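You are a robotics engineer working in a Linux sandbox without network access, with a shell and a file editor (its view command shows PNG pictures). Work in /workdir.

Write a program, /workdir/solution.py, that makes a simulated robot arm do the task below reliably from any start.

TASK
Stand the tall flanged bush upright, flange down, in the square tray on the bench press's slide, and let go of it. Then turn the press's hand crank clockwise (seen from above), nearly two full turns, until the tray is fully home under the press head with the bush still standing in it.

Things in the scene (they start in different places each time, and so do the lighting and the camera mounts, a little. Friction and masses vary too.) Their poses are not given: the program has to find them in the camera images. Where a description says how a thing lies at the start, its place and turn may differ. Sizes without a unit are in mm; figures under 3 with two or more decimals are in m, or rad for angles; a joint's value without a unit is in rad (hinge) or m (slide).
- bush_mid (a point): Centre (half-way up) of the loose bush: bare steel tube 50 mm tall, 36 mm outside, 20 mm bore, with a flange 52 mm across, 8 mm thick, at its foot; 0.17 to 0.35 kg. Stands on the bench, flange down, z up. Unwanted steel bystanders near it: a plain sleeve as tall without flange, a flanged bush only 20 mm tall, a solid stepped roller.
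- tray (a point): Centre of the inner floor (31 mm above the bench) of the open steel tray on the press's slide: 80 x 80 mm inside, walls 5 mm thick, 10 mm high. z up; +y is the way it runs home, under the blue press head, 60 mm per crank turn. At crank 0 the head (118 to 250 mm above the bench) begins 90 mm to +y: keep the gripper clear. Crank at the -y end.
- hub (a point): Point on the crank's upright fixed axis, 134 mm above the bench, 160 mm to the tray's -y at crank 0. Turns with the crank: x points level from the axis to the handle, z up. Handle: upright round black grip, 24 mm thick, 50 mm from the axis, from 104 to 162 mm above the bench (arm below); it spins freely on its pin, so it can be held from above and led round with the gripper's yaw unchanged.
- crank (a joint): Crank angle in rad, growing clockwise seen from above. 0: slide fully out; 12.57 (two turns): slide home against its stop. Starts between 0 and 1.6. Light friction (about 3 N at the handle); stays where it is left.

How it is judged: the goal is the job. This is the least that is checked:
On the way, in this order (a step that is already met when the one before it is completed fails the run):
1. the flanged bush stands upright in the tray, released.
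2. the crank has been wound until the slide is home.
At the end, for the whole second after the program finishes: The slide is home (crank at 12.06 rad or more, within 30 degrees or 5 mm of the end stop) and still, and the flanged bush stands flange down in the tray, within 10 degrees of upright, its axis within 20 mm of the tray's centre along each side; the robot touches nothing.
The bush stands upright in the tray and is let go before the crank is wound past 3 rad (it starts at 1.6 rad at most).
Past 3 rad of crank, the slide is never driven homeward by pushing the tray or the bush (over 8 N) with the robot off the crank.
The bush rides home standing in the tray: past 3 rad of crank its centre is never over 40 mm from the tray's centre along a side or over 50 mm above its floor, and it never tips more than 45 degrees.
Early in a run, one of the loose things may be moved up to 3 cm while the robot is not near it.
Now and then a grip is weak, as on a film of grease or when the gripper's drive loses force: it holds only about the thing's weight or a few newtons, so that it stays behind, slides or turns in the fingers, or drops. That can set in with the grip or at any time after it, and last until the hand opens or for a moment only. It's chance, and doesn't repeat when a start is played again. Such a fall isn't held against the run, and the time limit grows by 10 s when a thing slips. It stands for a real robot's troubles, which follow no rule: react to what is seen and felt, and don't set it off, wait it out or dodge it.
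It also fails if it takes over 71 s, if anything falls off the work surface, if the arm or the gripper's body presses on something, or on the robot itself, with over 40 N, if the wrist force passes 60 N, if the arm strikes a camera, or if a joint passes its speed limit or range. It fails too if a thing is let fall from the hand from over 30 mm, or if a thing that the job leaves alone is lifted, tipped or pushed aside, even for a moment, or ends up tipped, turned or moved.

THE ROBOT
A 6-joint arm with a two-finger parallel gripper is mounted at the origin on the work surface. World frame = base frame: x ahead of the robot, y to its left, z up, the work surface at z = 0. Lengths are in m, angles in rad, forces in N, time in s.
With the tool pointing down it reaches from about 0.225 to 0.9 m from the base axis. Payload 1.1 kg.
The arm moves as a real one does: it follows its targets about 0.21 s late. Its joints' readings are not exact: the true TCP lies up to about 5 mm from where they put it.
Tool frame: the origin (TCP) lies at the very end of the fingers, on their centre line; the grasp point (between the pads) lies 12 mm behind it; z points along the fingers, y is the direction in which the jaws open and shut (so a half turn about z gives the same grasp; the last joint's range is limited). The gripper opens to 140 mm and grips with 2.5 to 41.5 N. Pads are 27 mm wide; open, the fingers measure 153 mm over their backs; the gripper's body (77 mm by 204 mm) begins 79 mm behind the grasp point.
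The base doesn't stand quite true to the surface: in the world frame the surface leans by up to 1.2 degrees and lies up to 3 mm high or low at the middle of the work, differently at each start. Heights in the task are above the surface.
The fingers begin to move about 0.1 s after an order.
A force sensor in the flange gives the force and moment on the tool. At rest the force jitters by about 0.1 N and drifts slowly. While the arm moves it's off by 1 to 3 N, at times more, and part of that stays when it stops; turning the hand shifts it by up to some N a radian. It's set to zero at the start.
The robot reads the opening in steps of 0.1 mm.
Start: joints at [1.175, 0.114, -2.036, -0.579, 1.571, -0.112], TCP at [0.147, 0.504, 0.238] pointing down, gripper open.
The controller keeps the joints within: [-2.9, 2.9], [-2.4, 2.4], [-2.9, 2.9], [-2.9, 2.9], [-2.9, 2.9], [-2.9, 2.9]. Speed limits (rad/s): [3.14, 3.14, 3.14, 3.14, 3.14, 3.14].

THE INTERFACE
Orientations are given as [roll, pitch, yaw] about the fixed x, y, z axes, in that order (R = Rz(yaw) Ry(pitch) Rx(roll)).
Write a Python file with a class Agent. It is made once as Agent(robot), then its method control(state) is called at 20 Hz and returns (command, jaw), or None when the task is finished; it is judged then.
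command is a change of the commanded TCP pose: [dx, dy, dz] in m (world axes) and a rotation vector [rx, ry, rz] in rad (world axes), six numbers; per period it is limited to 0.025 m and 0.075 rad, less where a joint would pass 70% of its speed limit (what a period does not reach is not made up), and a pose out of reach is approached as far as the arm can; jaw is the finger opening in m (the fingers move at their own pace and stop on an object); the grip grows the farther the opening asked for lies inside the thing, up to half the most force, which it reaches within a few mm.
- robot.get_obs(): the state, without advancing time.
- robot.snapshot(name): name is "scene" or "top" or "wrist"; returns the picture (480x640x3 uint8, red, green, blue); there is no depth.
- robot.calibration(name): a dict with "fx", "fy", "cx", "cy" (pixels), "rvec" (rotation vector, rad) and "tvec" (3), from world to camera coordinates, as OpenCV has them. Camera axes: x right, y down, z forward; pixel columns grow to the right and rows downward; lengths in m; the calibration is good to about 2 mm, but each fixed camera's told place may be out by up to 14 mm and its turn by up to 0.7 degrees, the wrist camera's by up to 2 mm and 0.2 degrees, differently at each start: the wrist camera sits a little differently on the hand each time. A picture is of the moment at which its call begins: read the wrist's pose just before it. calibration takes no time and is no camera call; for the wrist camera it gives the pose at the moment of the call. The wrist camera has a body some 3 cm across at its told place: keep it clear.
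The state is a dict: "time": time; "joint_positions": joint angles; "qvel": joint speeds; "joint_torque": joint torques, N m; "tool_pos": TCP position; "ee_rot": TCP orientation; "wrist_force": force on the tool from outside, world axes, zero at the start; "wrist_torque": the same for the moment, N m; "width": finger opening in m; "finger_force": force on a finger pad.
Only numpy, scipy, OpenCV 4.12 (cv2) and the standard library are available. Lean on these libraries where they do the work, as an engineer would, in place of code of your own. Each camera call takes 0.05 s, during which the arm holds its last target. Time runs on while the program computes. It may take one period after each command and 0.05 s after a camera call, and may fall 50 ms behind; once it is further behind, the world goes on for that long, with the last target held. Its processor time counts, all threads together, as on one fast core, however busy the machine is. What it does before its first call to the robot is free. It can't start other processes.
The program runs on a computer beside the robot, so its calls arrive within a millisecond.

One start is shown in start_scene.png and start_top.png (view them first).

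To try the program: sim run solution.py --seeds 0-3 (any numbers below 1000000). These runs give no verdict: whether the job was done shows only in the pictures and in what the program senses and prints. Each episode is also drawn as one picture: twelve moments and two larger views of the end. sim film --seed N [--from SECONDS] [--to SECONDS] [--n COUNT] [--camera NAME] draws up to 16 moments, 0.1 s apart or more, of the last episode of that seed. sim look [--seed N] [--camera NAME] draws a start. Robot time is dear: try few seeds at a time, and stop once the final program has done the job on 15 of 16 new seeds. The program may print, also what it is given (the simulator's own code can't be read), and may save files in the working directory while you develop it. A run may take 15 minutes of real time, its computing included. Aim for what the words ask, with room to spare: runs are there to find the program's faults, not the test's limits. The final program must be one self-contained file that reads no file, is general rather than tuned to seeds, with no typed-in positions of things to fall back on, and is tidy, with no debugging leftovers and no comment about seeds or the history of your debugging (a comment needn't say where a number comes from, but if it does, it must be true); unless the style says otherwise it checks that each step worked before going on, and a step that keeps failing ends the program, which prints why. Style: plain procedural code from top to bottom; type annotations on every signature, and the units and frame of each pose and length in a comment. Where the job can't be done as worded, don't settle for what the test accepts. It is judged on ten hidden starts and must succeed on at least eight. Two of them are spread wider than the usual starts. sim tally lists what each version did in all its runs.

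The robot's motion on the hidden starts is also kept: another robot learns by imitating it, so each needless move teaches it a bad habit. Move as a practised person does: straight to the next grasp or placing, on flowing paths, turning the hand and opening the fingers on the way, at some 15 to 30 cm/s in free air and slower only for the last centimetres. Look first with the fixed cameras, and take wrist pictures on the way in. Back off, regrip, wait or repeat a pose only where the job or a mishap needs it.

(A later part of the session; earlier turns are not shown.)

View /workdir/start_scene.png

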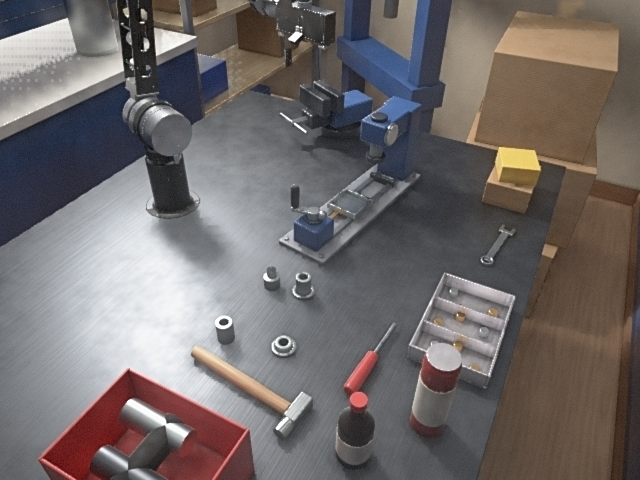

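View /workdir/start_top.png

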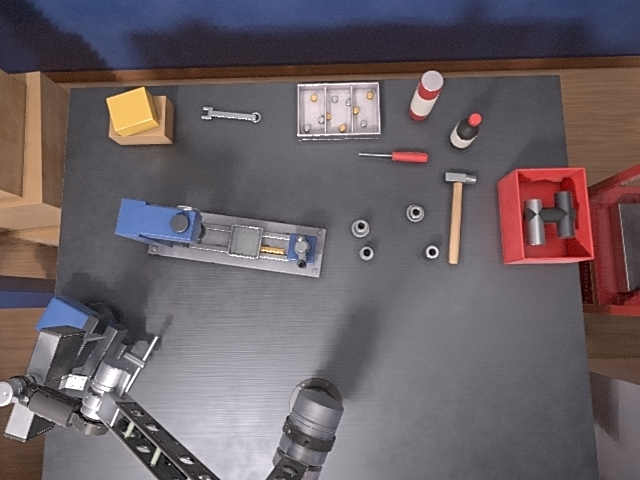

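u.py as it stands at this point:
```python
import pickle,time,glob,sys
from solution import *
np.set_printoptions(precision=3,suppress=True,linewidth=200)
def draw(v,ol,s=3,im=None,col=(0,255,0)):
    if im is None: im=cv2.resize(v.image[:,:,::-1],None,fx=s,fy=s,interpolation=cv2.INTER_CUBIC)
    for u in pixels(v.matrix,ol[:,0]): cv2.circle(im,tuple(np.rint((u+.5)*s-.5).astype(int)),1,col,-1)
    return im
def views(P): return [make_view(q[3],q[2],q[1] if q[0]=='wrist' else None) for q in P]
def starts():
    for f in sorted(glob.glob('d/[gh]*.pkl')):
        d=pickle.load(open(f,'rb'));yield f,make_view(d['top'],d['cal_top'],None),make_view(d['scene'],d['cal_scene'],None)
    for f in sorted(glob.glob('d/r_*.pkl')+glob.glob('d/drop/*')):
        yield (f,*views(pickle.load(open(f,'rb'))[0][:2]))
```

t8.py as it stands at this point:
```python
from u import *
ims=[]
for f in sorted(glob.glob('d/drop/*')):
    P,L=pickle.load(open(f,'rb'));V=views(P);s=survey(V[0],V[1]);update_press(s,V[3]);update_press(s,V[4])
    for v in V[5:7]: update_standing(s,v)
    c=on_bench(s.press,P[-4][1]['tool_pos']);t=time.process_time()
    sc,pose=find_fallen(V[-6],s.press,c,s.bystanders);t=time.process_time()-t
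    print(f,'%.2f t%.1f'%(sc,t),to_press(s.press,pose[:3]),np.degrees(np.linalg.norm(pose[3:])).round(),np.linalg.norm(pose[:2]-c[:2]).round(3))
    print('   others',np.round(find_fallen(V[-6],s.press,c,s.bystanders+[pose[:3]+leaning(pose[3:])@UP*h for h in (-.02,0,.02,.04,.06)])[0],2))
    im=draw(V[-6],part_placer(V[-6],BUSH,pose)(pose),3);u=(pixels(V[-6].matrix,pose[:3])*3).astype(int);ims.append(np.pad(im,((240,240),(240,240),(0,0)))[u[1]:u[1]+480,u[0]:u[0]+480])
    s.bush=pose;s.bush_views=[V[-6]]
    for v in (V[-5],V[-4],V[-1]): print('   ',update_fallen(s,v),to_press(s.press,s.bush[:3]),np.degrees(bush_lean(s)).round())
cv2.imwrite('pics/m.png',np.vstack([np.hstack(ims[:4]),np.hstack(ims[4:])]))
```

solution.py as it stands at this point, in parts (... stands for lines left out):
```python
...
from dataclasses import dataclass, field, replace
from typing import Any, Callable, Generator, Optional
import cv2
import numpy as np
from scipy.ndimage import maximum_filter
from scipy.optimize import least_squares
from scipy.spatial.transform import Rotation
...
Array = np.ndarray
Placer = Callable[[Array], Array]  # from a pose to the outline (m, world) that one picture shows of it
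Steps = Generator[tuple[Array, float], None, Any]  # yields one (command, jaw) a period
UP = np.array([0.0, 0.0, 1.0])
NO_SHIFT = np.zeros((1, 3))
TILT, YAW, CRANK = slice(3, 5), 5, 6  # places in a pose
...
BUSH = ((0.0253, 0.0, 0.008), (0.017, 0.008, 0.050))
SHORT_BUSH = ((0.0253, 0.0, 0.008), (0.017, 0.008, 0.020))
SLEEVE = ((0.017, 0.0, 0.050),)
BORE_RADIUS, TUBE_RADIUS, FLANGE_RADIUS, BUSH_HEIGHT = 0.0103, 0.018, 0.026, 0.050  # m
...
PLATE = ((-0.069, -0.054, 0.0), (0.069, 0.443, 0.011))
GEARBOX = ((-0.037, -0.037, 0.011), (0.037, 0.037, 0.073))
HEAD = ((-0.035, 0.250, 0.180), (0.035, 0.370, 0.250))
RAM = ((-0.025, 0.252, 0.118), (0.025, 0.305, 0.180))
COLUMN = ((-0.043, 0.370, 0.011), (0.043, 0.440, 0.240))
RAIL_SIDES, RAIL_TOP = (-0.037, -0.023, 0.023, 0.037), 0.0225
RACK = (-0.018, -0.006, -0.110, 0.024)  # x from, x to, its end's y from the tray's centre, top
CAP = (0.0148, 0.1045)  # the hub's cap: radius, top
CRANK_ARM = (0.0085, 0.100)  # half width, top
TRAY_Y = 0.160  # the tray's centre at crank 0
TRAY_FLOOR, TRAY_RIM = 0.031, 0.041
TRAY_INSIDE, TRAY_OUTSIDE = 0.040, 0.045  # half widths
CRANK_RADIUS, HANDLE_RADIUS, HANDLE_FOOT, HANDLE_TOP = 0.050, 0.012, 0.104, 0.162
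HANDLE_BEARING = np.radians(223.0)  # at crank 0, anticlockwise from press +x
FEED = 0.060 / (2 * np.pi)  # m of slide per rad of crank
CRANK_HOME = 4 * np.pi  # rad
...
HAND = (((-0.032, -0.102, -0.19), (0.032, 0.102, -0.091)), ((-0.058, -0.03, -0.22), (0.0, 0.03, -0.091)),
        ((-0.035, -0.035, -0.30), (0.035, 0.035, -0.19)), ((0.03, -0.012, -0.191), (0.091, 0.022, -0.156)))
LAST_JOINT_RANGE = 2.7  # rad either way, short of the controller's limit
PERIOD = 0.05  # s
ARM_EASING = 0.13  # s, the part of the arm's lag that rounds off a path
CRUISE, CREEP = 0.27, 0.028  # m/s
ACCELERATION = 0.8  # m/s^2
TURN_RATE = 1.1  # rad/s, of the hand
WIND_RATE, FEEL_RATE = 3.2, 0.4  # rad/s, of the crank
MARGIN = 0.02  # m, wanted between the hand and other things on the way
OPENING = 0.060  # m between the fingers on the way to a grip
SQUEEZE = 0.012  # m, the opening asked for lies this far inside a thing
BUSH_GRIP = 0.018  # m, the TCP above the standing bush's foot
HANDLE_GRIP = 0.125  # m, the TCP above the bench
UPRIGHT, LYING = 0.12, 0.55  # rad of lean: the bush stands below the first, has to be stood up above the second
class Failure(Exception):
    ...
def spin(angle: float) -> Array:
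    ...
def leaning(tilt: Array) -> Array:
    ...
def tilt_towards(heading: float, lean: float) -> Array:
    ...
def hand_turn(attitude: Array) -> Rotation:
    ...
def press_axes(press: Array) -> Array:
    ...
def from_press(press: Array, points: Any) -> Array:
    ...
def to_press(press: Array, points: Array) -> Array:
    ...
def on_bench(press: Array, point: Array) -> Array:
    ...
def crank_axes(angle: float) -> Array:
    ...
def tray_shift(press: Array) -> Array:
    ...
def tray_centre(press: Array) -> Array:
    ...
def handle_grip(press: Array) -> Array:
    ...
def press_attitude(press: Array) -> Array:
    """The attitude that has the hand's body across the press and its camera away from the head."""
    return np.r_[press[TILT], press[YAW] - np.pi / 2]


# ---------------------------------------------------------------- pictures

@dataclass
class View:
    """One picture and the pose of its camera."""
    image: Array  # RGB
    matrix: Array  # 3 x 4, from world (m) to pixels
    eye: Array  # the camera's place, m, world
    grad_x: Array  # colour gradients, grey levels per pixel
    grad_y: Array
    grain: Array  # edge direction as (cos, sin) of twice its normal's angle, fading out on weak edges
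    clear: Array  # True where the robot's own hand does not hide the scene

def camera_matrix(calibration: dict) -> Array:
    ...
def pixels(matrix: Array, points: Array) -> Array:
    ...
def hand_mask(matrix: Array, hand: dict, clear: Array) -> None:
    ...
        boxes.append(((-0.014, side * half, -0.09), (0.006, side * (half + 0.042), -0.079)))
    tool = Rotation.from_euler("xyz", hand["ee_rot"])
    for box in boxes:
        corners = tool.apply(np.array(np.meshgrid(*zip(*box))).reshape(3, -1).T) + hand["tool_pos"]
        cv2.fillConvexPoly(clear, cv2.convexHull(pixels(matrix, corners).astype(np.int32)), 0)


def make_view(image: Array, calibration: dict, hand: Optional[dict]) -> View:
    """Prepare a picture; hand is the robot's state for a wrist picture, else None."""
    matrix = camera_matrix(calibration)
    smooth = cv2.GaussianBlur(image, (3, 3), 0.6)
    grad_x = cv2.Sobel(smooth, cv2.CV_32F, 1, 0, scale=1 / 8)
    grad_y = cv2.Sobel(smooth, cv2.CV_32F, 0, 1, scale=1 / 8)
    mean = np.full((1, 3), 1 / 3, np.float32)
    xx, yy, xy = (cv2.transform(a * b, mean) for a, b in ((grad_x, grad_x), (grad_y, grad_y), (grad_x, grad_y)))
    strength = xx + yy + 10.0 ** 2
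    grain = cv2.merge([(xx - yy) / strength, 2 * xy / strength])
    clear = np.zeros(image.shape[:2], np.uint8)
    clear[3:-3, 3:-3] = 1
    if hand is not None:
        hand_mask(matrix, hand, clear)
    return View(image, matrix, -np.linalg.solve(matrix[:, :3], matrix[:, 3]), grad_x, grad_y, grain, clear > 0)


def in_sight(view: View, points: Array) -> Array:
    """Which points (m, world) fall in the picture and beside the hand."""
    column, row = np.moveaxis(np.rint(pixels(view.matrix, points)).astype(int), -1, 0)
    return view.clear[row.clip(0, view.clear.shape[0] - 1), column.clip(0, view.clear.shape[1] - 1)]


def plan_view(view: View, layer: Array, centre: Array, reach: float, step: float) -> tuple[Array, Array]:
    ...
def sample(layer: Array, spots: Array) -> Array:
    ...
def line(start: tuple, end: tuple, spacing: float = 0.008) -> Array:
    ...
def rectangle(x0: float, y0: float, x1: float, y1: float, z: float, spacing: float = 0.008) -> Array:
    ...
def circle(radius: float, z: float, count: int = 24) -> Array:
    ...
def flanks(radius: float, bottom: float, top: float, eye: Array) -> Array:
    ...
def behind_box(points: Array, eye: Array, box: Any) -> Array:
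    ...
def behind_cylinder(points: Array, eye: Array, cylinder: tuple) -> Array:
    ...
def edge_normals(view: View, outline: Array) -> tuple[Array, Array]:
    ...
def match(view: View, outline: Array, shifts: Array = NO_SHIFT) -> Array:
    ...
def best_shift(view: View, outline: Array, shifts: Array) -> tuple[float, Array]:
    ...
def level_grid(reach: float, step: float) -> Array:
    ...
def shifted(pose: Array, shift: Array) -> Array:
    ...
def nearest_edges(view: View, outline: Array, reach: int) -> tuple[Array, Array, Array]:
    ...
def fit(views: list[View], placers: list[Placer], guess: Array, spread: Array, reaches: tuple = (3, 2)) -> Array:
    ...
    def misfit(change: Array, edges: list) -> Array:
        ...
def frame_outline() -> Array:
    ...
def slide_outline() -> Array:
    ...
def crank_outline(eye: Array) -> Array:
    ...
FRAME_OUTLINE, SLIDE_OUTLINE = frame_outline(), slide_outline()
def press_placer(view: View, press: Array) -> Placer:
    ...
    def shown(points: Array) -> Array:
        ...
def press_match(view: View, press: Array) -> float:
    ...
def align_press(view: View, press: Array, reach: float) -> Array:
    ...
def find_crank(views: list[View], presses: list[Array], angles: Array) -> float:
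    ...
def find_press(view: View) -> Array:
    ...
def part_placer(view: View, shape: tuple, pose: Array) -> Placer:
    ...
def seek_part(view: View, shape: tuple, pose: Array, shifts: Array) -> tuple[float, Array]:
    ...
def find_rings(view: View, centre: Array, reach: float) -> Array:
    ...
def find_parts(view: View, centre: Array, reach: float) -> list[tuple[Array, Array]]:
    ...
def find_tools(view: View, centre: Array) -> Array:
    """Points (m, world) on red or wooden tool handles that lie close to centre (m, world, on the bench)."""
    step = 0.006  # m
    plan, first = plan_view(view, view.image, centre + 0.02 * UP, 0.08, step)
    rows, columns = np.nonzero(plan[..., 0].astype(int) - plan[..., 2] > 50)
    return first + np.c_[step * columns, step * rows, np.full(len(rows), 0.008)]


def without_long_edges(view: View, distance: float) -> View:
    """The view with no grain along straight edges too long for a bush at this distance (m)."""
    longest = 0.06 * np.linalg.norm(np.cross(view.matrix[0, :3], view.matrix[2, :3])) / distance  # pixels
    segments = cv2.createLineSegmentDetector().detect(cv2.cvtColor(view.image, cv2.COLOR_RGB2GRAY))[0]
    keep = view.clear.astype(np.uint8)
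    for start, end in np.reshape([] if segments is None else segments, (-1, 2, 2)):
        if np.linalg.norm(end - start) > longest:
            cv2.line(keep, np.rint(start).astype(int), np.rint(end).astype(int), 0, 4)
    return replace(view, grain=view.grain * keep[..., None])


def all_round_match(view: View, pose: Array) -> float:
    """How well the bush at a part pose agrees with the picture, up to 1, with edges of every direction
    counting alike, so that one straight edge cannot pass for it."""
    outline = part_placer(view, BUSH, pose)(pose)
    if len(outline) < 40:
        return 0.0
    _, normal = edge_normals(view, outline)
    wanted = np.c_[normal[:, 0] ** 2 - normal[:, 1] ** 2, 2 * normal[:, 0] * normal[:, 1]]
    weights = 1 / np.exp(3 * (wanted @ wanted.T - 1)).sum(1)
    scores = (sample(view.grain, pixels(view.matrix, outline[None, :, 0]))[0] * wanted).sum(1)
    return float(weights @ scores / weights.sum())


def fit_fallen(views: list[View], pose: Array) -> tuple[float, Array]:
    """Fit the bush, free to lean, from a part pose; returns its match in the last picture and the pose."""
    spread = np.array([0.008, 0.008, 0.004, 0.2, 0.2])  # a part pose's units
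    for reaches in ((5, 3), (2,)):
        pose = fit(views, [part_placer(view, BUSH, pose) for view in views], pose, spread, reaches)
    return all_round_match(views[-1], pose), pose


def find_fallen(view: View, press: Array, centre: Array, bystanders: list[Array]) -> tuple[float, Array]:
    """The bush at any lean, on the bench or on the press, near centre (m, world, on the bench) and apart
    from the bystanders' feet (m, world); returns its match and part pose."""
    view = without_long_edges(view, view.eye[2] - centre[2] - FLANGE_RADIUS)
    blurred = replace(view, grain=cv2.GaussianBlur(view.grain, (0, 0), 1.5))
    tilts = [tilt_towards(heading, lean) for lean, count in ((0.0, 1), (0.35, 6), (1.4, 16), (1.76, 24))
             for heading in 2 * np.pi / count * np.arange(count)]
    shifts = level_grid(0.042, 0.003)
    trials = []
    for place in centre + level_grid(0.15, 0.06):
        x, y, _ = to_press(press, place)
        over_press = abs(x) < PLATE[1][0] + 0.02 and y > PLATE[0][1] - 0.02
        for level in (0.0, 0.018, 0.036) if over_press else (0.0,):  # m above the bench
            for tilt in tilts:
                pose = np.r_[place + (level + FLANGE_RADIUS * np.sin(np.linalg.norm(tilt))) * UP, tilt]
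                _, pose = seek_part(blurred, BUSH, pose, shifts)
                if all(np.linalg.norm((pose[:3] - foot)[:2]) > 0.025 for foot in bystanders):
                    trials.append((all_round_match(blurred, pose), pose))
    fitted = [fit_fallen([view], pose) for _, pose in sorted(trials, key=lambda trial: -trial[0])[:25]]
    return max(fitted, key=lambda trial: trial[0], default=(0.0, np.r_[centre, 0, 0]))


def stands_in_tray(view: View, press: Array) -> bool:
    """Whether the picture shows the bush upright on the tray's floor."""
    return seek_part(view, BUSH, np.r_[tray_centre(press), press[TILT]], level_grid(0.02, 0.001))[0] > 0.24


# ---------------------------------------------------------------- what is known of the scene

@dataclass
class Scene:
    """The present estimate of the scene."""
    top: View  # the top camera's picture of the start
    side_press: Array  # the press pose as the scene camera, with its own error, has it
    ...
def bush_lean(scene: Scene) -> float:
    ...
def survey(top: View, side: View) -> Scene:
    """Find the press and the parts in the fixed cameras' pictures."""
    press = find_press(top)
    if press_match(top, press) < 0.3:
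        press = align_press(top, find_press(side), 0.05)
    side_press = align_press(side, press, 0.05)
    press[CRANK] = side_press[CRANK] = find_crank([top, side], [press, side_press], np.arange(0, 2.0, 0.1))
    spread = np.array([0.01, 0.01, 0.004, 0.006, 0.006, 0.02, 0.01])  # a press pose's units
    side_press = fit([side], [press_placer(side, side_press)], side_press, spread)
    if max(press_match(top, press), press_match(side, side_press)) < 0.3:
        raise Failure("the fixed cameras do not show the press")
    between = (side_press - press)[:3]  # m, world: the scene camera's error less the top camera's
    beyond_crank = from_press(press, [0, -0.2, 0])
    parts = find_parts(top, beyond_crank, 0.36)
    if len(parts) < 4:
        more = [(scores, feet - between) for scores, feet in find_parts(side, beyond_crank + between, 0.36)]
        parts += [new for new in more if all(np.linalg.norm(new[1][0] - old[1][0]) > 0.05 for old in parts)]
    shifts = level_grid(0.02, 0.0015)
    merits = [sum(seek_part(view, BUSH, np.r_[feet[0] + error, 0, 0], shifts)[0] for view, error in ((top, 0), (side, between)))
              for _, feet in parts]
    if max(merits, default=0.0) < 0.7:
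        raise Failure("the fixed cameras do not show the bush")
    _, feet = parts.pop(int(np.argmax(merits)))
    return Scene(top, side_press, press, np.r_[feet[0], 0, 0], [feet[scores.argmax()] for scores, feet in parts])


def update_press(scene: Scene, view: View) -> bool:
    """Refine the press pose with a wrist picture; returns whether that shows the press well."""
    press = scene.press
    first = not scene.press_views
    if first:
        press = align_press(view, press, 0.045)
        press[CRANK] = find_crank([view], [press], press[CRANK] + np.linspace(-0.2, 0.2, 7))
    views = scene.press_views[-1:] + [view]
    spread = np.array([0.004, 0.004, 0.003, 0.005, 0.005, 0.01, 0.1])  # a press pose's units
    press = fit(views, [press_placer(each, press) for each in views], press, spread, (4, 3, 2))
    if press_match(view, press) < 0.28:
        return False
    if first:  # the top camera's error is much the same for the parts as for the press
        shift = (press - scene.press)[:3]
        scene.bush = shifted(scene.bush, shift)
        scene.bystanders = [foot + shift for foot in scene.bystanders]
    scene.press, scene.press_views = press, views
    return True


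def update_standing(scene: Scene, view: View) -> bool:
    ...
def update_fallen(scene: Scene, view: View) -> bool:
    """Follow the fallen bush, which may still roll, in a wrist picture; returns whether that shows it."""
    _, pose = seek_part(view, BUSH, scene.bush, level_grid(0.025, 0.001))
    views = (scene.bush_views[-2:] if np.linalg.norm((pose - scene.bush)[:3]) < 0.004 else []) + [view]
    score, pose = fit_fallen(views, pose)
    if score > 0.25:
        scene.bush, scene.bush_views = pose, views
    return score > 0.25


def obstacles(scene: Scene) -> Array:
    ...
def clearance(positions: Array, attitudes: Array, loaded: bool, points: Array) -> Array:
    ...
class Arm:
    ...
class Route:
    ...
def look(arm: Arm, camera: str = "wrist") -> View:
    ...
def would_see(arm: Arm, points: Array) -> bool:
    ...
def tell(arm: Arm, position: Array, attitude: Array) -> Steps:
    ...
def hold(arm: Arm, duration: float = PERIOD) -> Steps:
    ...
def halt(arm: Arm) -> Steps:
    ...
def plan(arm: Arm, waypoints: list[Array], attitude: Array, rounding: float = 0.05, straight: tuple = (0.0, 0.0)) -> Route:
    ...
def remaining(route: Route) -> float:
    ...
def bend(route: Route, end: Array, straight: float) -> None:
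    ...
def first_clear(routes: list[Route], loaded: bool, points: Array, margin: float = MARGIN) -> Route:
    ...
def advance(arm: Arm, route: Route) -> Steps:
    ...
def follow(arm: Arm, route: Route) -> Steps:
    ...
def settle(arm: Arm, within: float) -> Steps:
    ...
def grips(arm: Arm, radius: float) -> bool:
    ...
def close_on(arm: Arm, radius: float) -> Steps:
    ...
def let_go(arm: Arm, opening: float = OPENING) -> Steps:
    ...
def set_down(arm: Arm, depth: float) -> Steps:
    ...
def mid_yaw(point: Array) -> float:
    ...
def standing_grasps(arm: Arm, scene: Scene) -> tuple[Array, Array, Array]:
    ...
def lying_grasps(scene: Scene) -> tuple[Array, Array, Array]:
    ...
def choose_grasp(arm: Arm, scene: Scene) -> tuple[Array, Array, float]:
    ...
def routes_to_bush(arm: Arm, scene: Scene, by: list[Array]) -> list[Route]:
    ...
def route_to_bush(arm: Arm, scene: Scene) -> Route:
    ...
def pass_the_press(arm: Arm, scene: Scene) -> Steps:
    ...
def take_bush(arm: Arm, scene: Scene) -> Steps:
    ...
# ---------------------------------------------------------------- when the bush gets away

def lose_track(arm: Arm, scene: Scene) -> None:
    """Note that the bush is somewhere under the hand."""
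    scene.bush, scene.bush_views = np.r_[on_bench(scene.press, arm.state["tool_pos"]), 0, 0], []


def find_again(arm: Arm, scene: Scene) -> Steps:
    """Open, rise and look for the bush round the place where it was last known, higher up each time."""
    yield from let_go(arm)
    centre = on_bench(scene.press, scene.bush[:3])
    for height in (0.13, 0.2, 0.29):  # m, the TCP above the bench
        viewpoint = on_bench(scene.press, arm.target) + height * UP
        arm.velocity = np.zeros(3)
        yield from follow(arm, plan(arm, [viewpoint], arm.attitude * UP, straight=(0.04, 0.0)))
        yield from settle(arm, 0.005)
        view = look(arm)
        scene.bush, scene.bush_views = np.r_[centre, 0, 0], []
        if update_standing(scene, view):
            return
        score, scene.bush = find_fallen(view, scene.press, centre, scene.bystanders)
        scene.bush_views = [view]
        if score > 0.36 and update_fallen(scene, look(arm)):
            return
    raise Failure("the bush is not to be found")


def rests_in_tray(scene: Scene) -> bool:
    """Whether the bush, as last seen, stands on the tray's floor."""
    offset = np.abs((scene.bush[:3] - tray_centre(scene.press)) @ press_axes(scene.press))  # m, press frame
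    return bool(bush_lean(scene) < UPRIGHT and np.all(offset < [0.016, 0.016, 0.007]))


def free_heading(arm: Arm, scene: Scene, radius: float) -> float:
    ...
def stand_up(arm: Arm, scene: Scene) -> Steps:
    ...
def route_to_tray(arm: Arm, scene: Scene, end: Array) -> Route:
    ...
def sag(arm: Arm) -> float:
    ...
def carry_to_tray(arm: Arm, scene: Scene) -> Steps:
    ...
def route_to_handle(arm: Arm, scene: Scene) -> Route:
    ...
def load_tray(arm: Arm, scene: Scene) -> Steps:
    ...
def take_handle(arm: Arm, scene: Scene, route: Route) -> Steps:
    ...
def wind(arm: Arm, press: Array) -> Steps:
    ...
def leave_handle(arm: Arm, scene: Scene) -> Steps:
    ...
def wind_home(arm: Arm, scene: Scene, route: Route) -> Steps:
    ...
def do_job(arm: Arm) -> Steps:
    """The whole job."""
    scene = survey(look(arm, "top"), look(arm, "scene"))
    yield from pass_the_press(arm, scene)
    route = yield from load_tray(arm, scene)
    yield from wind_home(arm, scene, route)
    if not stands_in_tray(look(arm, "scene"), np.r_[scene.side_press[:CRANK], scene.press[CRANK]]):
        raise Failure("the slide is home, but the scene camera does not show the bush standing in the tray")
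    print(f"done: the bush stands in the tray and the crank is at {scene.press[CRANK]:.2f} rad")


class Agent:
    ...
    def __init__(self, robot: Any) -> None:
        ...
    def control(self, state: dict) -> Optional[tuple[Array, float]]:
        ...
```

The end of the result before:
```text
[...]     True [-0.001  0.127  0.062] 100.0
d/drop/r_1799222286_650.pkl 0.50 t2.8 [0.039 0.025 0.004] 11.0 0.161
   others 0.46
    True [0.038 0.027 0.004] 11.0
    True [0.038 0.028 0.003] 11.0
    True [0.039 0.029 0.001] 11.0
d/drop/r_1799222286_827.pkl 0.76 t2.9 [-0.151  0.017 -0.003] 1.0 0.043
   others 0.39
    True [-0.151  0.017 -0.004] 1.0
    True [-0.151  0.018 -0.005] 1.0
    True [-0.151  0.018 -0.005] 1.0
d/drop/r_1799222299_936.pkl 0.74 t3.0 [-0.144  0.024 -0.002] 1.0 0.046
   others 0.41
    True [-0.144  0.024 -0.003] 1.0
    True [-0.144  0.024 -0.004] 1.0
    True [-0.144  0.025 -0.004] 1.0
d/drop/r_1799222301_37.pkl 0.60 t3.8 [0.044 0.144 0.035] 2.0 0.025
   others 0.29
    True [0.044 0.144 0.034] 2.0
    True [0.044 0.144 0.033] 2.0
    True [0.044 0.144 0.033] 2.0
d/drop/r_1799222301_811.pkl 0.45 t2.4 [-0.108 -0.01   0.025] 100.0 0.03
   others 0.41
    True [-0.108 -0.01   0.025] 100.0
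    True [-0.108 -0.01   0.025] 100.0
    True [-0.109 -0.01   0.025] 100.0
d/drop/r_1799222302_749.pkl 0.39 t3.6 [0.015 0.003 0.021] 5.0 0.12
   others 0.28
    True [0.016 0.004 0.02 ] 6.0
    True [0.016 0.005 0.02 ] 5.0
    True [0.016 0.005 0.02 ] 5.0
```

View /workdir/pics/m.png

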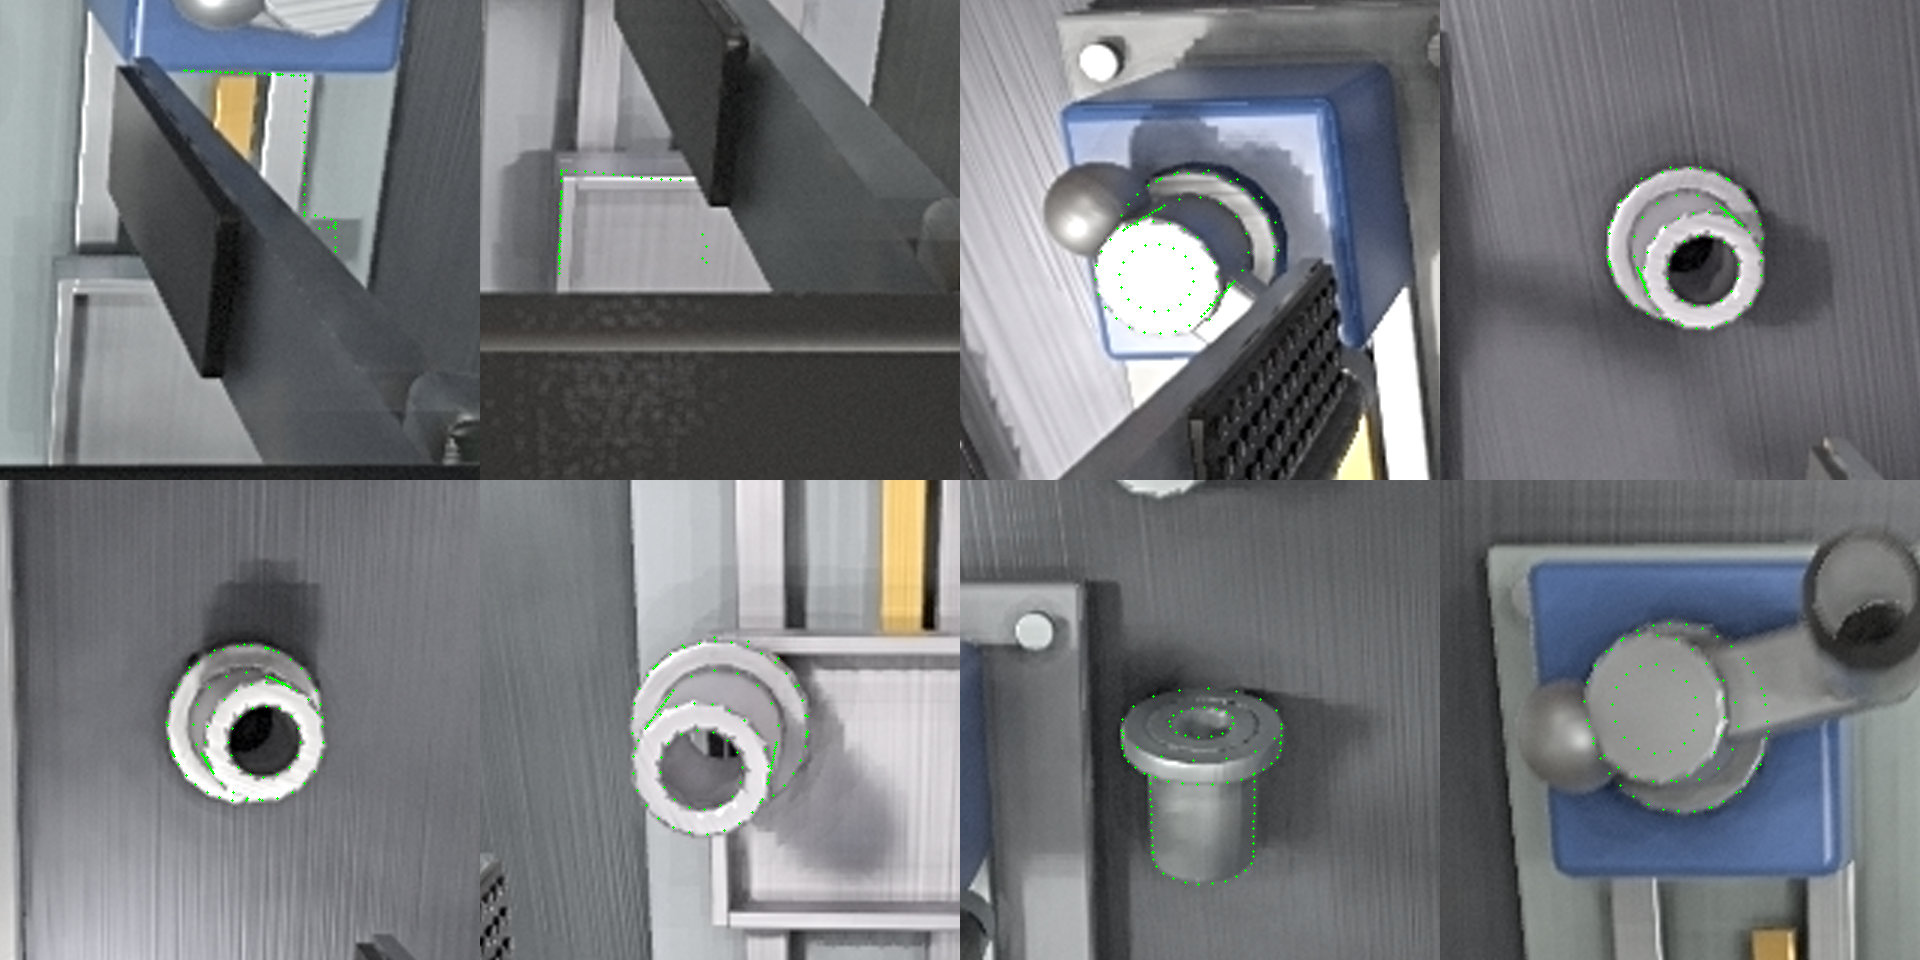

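```bash
cd /workdir; python3 - <<'E'
s=open('solution.py').read()
a=s.index("def without_long_edges");b=s.index("def all_round_match")
s=s[:a]+s[b:]
a=s.index("def find_fallen");b=s.index("def stands_in_tray")
s=s[:a]+'''def find_fallen(wrist: View, changes: View, press: Array, centre: Array) -> tuple[float, Array]:
    """The bush at any lean, on the bench or on the press, near centre (m, world, on the bench), from a
    wrist picture and the new edges in the scene camera's; returns its summed match and part pose."""
    blurred = [replace(view, grain=cv2.GaussianBlur(view.grain, (0, 0), blur)) for view, blur in ((wrist, 1.5), (changes, 0.8))]
    tilts = [tilt_towards(heading, lean) for lean, count in ((0.0, 1), (0.35, 6), (1.4, 16), (1.76, 24))
             for heading in 2 * np.pi / count * np.arange(count)]
    places = centre + level_grid(0.2, 0.02)
    novelty = cv2.GaussianBlur(np.linalg.norm(changes.grain, axis=2), (0, 0), 6)
    amounts = sample(novelty, pixels(changes.matrix, places[None] + FLANGE_RADIUS * UP))[0]
    shifts = level_grid(0.036, 0.003)
    trials = []
    for _ in range(4):
        place = places[amounts.argmax()]
        amounts[np.linalg.norm(places - place, axis=1) < 0.035] = 0
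        x, y, _ = to_press(press, place)
        over_press = abs(x) < PLATE[1][0] + 0.04 and y > PLATE[0][1] - 0.04
        for level in (0.0, 0.012, 0.024, 0.036) if over_press else (0.0,):  # m above the bench
            start = place + level * (changes.eye - place) / (changes.eye - place)[2]
            for tilt in tilts:
                pose = np.r_[start + FLANGE_RADIUS * np.sin(np.linalg.norm(tilt)) * UP - 0.02 * (leaning(tilt) @ UP) * [1, 1, 0], tilt]
                scores = sum(match(view, part_placer(view, BUSH, pose)(pose), shifts) for view in blurred)
                pose = shifted(pose, shifts[scores.argmax()])
                trials.append((sum(all_round_match(view, pose) for view in blurred), pose))
    fitted = [fit_fallen([wrist], pose) for _, pose in sorted(trials, key=lambda trial: -trial[0])[:20]]
    return max(((score + seek_part(changes, BUSH, pose, level_grid(0.006, 0.001))[0], pose) for score, pose in fitted),
               key=lambda trial: trial[0])


'''+s[b:]
s=s.replace('''    side_press: Array  #''','''    side: View  # the scene camera's
    side_press: Array  #''').replace("Scene(top, side_press","Scene(top, side, side_press")
s=s.replace('''def update_press(''','''def corrected(scene: Scene, side: View) -> View:
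    """A picture of the scene camera, freed of that camera's error by the press, which the wrist camera has measured."""
    turn = press_axes(scene.side_press) @ press_axes(scene.press).T
    shift = scene.side_press[:3] - turn @ scene.press[:3]  # m, world
    return replace(side, matrix=side.matrix @ np.block([[turn, shift[:, None]], [0, 0, 0, 1]]), eye=(side.eye - shift) @ turn)


def new_edges(scene: Scene, side: View) -> View:
    """A picture of the scene camera, corrected, with only the edges that were not there at the start."""
    change = np.linalg.norm(side.grain - scene.side.grain, axis=2, keepdims=True)
    return replace(corrected(scene, side), grain=side.grain * np.clip(2 * change - 0.4, 0, 1))


def update_press(''')
open('solution.py','w').write(s)
E
cat > t8.py <<'E'
from u import *
ims=[];i2=[]
for f in sorted(glob.glob('d/drop/*')):
    P,L=pickle.load(open(f,'rb'));V=views(P);s=survey(V[0],V[1]);update_press(s,V[3]);update_press(s,V[4])
    c=on_bench(s.press,P[-4][1]['tool_pos']);t=time.process_time();ch=new_edges(s,V[-2]);w=V[-1]
    sc,pose=find_fallen(w,ch,s.press,c);t=time.process_time()-t
    print(f,'%.2f (%.2f) t%.1f'%(sc,all_round_match(w,pose),t),to_press(s.press,pose[:3]),np.degrees(np.linalg.norm(pose[3:])).round(),np.linalg.norm(pose[:2]-c[:2]).round(3))
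    im=draw(w,part_placer(w,BUSH,pose)(pose),3);u=(pixels(w.matrix,pose[:3])*3).astype(int);ims.append(np.pad(im,((240,240),(240,240),(0,0)))[u[1]+60:u[1]+420,u[0]:u[0]+480])
    g=cv2.cvtColor((np.linalg.norm(ch.grain,axis=2)*255).astype(np.uint8),8);g=cv2.resize(g,None,fx=2,fy=2)
    im=draw(ch,part_placer(ch,BUSH,pose)(pose)[::3],2,g);u=(pixels(ch.matrix,c)*2).astype(int);i2.append(im[u[1]-220:u[1]+140,u[0]-240:u[0]+240])
cv2.imwrite('pics/m.png',np.vstack([np.hstack(ims[:4]),np.hstack(i2[:4]),np.hstack(ims[4:]),np.hstack(i2[4:])]))
E
python3 t8.py
```

View /workdir/pics/m.png

```text
d/drop/r_1799222284_936.pkl 0.79 (0.37) t1.3 [0.131 0.05  0.024] 100.0 0.051
d/drop/r_1799222285_118.pkl 0.83 (0.29) t1.2 [ 0.069 -0.14   0.035] 104.0 0.122
d/drop/r_1799222286_650.pkl 0.60 (0.32) t1.3 [-0.106 -0.035  0.027] 79.0 0.017
d/drop/r_1799222286_827.pkl 1.38 (0.75) t0.9 [-0.151  0.017 -0.003] 1.0 0.043
d/drop/r_1799222299_936.pkl 1.28 (0.75) t0.6 [-0.144  0.024 -0.002] 1.0 0.046
d/drop/r_1799222301_37.pkl 0.95 (0.63) t1.9 [0.044 0.144 0.034] 2.0 0.025
d/drop/r_1799222301_811.pkl 1.02 (0.44) t0.9 [-0.109 -0.01   0.025] 101.0 0.031
d/drop/r_1799222302_749.pkl 0.45 (0.15) t0.9 [-0.105  0.081  0.025] 97.0 0.056
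```

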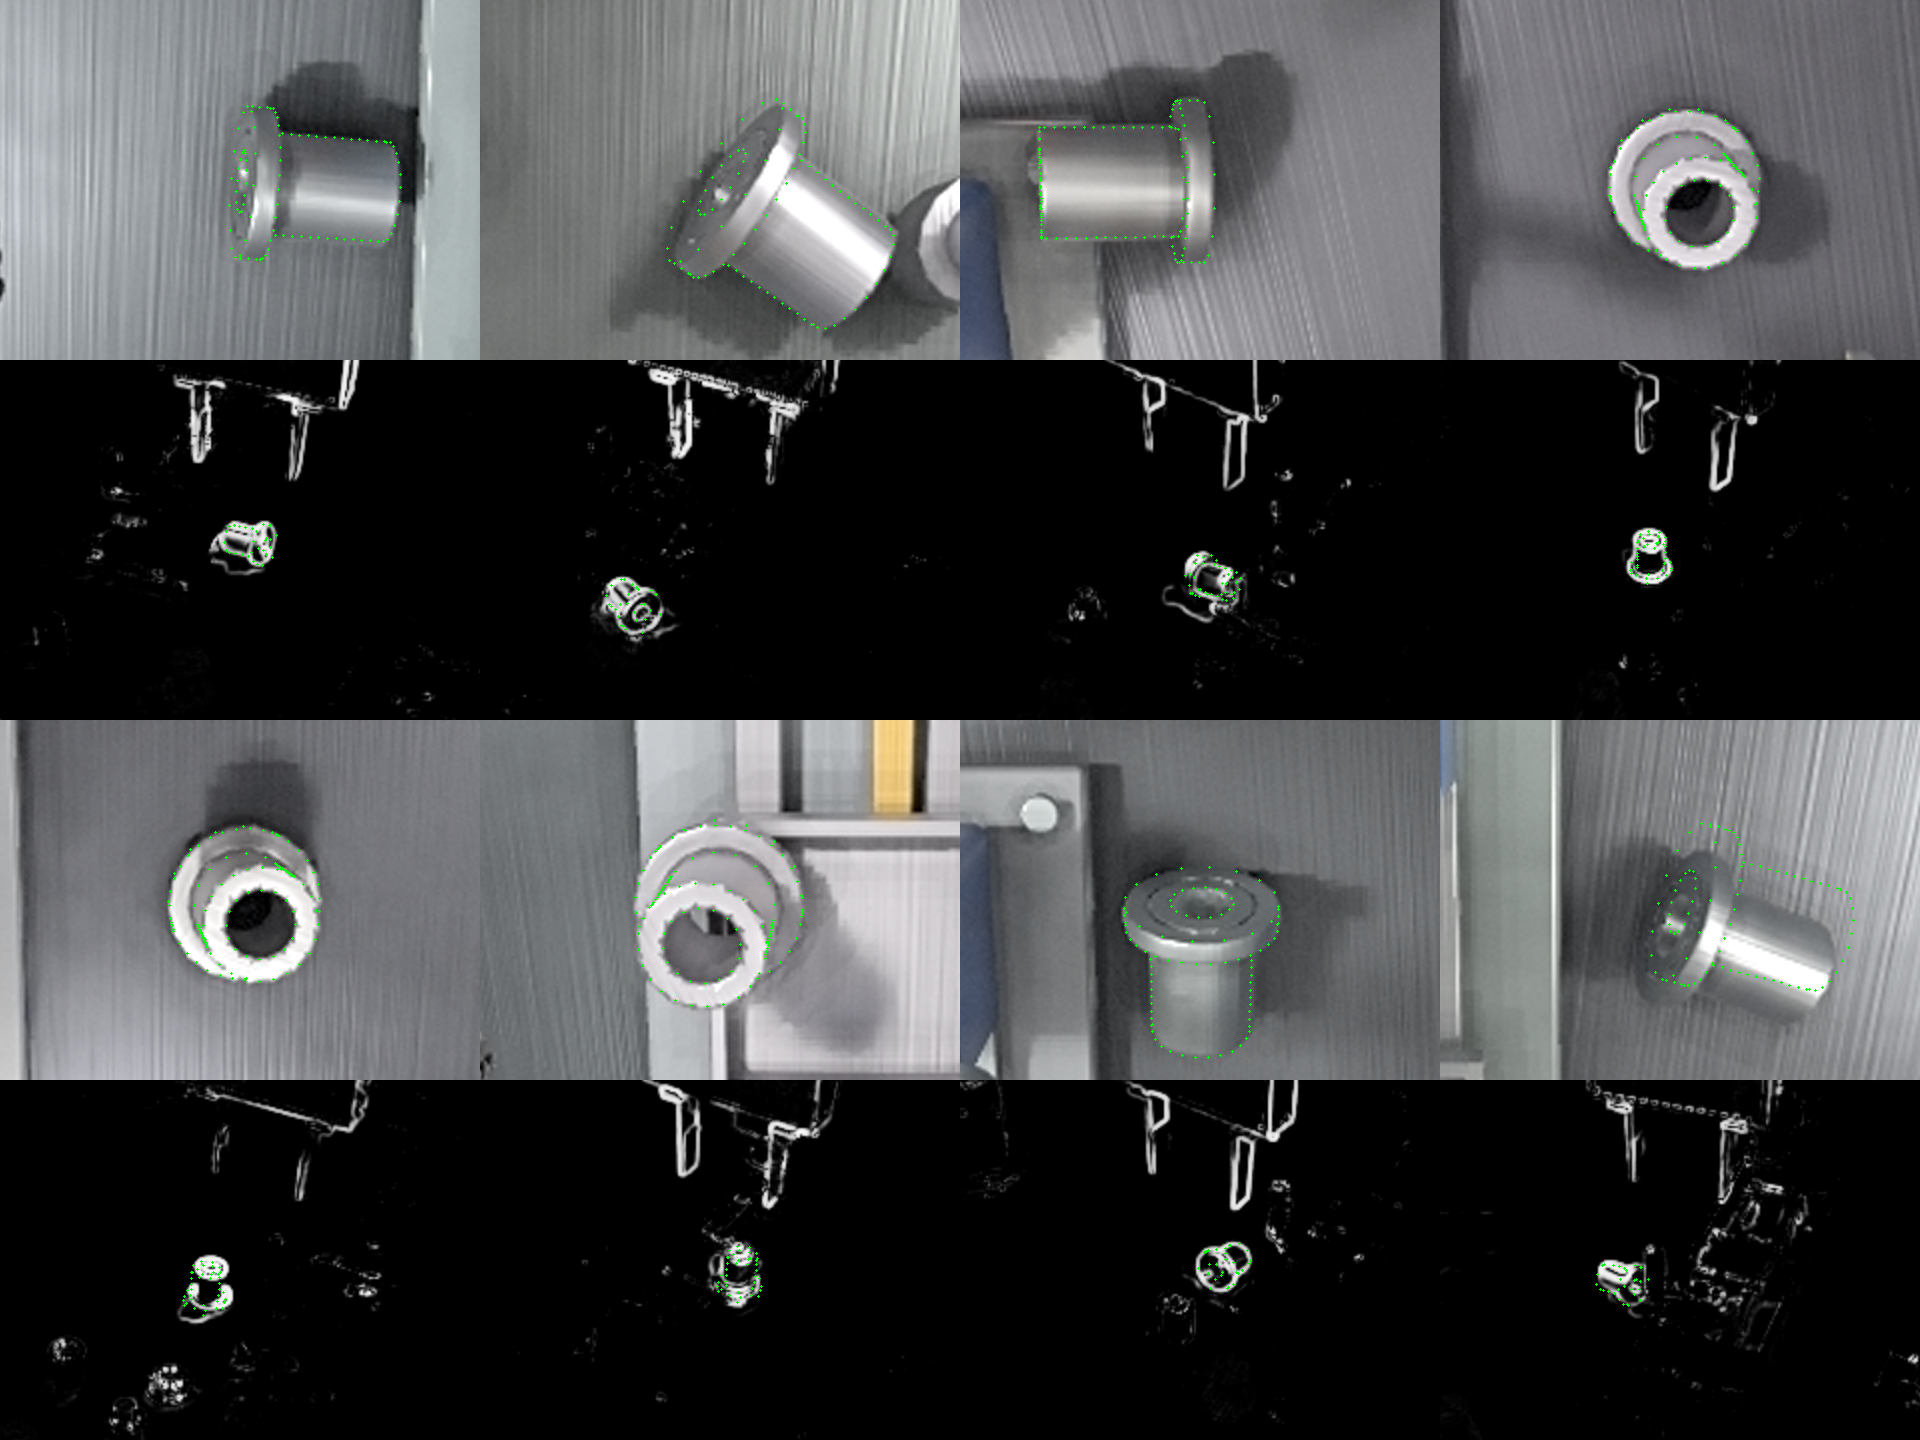

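```bash
cd /workdir; python3 - <<'E'
s=open('solution.py').read()
a=s.index("def make_view");b=s.index("def in_sight")
s=s[:a]+'''def edge_layers(image: Array, faint: float) -> dict[str, Array]:
    """A view's gradient and grain layers; an edge of faint grey levels per pixel counts half."""
    smooth = cv2.GaussianBlur(image, (3, 3), 0.6)
    grad_x = cv2.Sobel(smooth, cv2.CV_32F, 1, 0, scale=1 / 8)
    grad_y = cv2.Sobel(smooth, cv2.CV_32F, 0, 1, scale=1 / 8)
    mean = np.full((1, 3), 1 / 3, np.float32)
    xx, yy, xy = (cv2.transform(a * b, mean) for a, b in ((grad_x, grad_x), (grad_y, grad_y), (grad_x, grad_y)))
    strength = xx + yy + faint ** 2
    return {"grad_x": grad_x, "grad_y": grad_y, "grain": cv2.merge([(xx - yy) / strength, 2 * xy / strength])}


def make_view(image: Array, calibration: dict, hand: Optional[dict]) -> View:
    """Prepare a picture; hand is the robot's state for a wrist picture, else None."""
    matrix = camera_matrix(calibration)
    clear = np.zeros(image.shape[:2], np.uint8)
    clear[3:-3, 3:-3] = 1
    if hand is not None:
        hand_mask(matrix, hand, clear)
    return View(image, matrix, -np.linalg.solve(matrix[:, :3], matrix[:, 3]), clear > 0, **edge_layers(image, 10.0))


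def unbrushed(view: View) -> View:
    """The view without the bench's brush marks and keener on faint edges, such as a lying bush has."""
    return replace(view, **edge_layers(cv2.medianBlur(view.image, 5), 4.0))


'''+s[b:]
s=s.replace('''    clear: Array  # True where the robot's own hand does not hide the scene
''','').replace('''    grad_x: Array  # colour''','''    clear: Array  # True where the robot's own hand does not hide the scene
    grad_x: Array  # colour''')
a=s.index("def find_fallen");b=s.index("def stands_in_tray")
s=s[:a]+'''def off_plate(press: Array, points: Array) -> Array:
    """How far (m) points (m, world) lie outside the press's plate, seen from above."""
    x, y, _ = np.moveaxis(to_press(press, points), -1, 0)
    return np.maximum(np.abs(x) - PLATE[1][0], PLATE[0][1] - y)


def fallen_poses(press: Array, place: Array, eye: Array) -> list[Array]:
    """Part poses at which the bush could rest where a camera at eye sees it over place (both m, world)."""
    poses = []
    for lean, count in ((0.0, 1), (0.35, 6), (1.4, 16), (1.76, 24)):  # upright, perched, lying on a ledge, lying
        for heading in 2 * np.pi / count * np.arange(count):
            tilt = tilt_towards(heading, lean)
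            foot = place + FLANGE_RADIUS * np.sin(lean) * UP - 0.02 * leaning(tilt) @ UP * [1, 1, 0]
            for level in (0.0, 0.012, 0.024, 0.036):  # m above the bench
                raised = foot + level * (eye - place) / (eye - place)[2]
                if level == 0 or off_plate(press, raised) < 0.03:
                    poses.append(np.r_[raised, tilt])
    return poses


def find_fallen(wrist: View, changes: View, press: Array, centre: Array, bystanders: list[Array]) -> tuple[float, Array]:
    """The bush at any lean near centre (m, world, on the bench) and apart from the bystanders' feet (m, world),
    from a wrist picture and the new edges in the scene camera's; returns its summed match and part pose."""
    blurred = [replace(view, grain=cv2.GaussianBlur(view.grain, (0, 0), 1.0)) for view in (wrist, changes)]
    places = centre + level_grid(0.2, 0.01)
    novelty = cv2.GaussianBlur(np.linalg.norm(changes.grain, axis=2), (0, 0), 6)
    amounts = sample(novelty, pixels(changes.matrix, places[None] + FLANGE_RADIUS * UP))[0]
    shifts = level_grid(0.036, 0.003)
    trials = []
    for _ in range(4):
        place = places[amounts.argmax()]
        amounts[np.linalg.norm(places - place, axis=1) < 0.035] = 0
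        for pose in fallen_poses(press, place, changes.eye):
            scores = sum(match(view, part_placer(view, BUSH, pose)(pose), shifts) for view in blurred)
            pose = shifted(pose, shifts[scores.argmax()])
            if all(np.linalg.norm((pose[:3] - foot)[:2]) > 0.028 for foot in bystanders):
                trials.append((sum(all_round_match(view, pose) for view in blurred), pose))
    fitted = [fit_fallen([changes, wrist], pose) for _, pose in sorted(trials, key=lambda trial: -trial[0])[:20]]
    rated = [(score + all_round_match(changes, pose), pose) for score, pose in fitted]
    return max(rated, key=lambda trial: trial[0], default=(0.0, np.r_[centre, 0, 0]))


'''+s[b:]
s=s.replace('''    _, pose = seek_part(view, BUSH, scene.bush, level_grid(0.025, 0.001))
    views = (scene.bush_views[-2:] if np.linalg.norm((pose - scene.bush)[:3]) < 0.004 else []) + [view]
    score, pose = fit_fallen(views, pose)
''','''    view = unbrushed(view)
    views = scene.bush_views + [view]
    score, pose = fit_fallen(views, scene.bush)
    moved_score, moved = fit_fallen([view], seek_part(view, BUSH, scene.bush, level_grid(0.025, 0.001))[1])
    if moved_score > score + 0.12:
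        score, pose, views = moved_score, moved, [view]
''')
a=s.index("def find_again");b=s.index("def rests_in_tray")
s=s[:a]+'''def rise_to(arm: Arm, scene: Scene, height: float) -> Steps:
    """Bring the TCP straight up to at least a height (m) above the bench, and the hand upright."""
    viewpoint = on_bench(scene.press, arm.target) + height * UP
    yield from hold(arm)
    yield from follow(arm, plan(arm, [np.r_[arm.target[:2], max(arm.target[2], viewpoint[2])]], arm.attitude * UP, straight=(0.04, 0.0)))
    yield from settle(arm, 0.008)


def find_again(arm: Arm, scene: Scene) -> Steps:
    """Open, rise and look for the bush round the place where it was last known: first for one that
    stands on the bench, then from higher up for one that lies or rests anyhow."""
    centre = on_bench(scene.press, scene.bush[:3])
    yield from let_go(arm)
    for height in (0.13, 0.21, 0.29):  # m
        yield from rise_to(arm, scene, height)
        view = look(arm)
        scene.bush, scene.bush_views = np.r_[centre, 0, 0], []
        if update_standing(scene, view) and off_plate(scene.press, scene.bush[:3]) > 0.02:
            return
        if height > 0.2:
            views = [new_edges(scene, look(arm, "scene")), unbrushed(view)]
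            score, scene.bush = find_fallen(views[1], views[0], scene.press, centre, scene.bystanders)
            scene.bush_views = views
            if score > 0.55 and update_fallen(scene, look(arm)):
                return
    raise Failure("the bush is not to be found")


'''+s[b:]
s=s.replace('''stands_in_tray(look(arm, "scene"), np.r_[scene.side_press[:CRANK], scene.press[CRANK]])''','''stands_in_tray(corrected(scene, look(arm, "scene")), scene.press)''')
open('solution.py','w').write(s)
s=open('t8.py').read()
s=s.replace("w=V[-1]","w=unbrushed(V[-1])").replace("s.press,c)","s.press,c,s.bystanders)")
open('t8.py','w').write(s)
E
python3 t8.py
```

View /workdir/pics/m.png

```text
d/drop/r_1799222284_936.pkl 0.64 (0.30) t1.3 [0.131 0.046 0.027] 101.0 0.048
d/drop/r_1799222285_118.pkl 0.74 (0.33) t0.7 [ 0.069 -0.138  0.028] 101.0 0.119
d/drop/r_1799222286_650.pkl 0.56 (0.31) t1.7 [-0.106 -0.036  0.027] 80.0 0.017
d/drop/r_1799222286_827.pkl 1.30 (0.81) t0.9 [-0.151  0.017 -0.003] 1.0 0.043
d/drop/r_1799222299_936.pkl 1.09 (0.78) t0.9 [-0.144  0.024 -0.   ] 1.0 0.046
d/drop/r_1799222301_37.pkl 0.89 (0.68) t2.1 [0.043 0.144 0.038] 1.0 0.025
d/drop/r_1799222301_811.pkl 1.13 (0.59) t1.3 [-0.108 -0.01   0.026] 101.0 0.03
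d/drop/r_1799222302_749.pkl 0.50 (0.24) t1.1 [-0.104  0.081  0.026] 99.0 0.055
```

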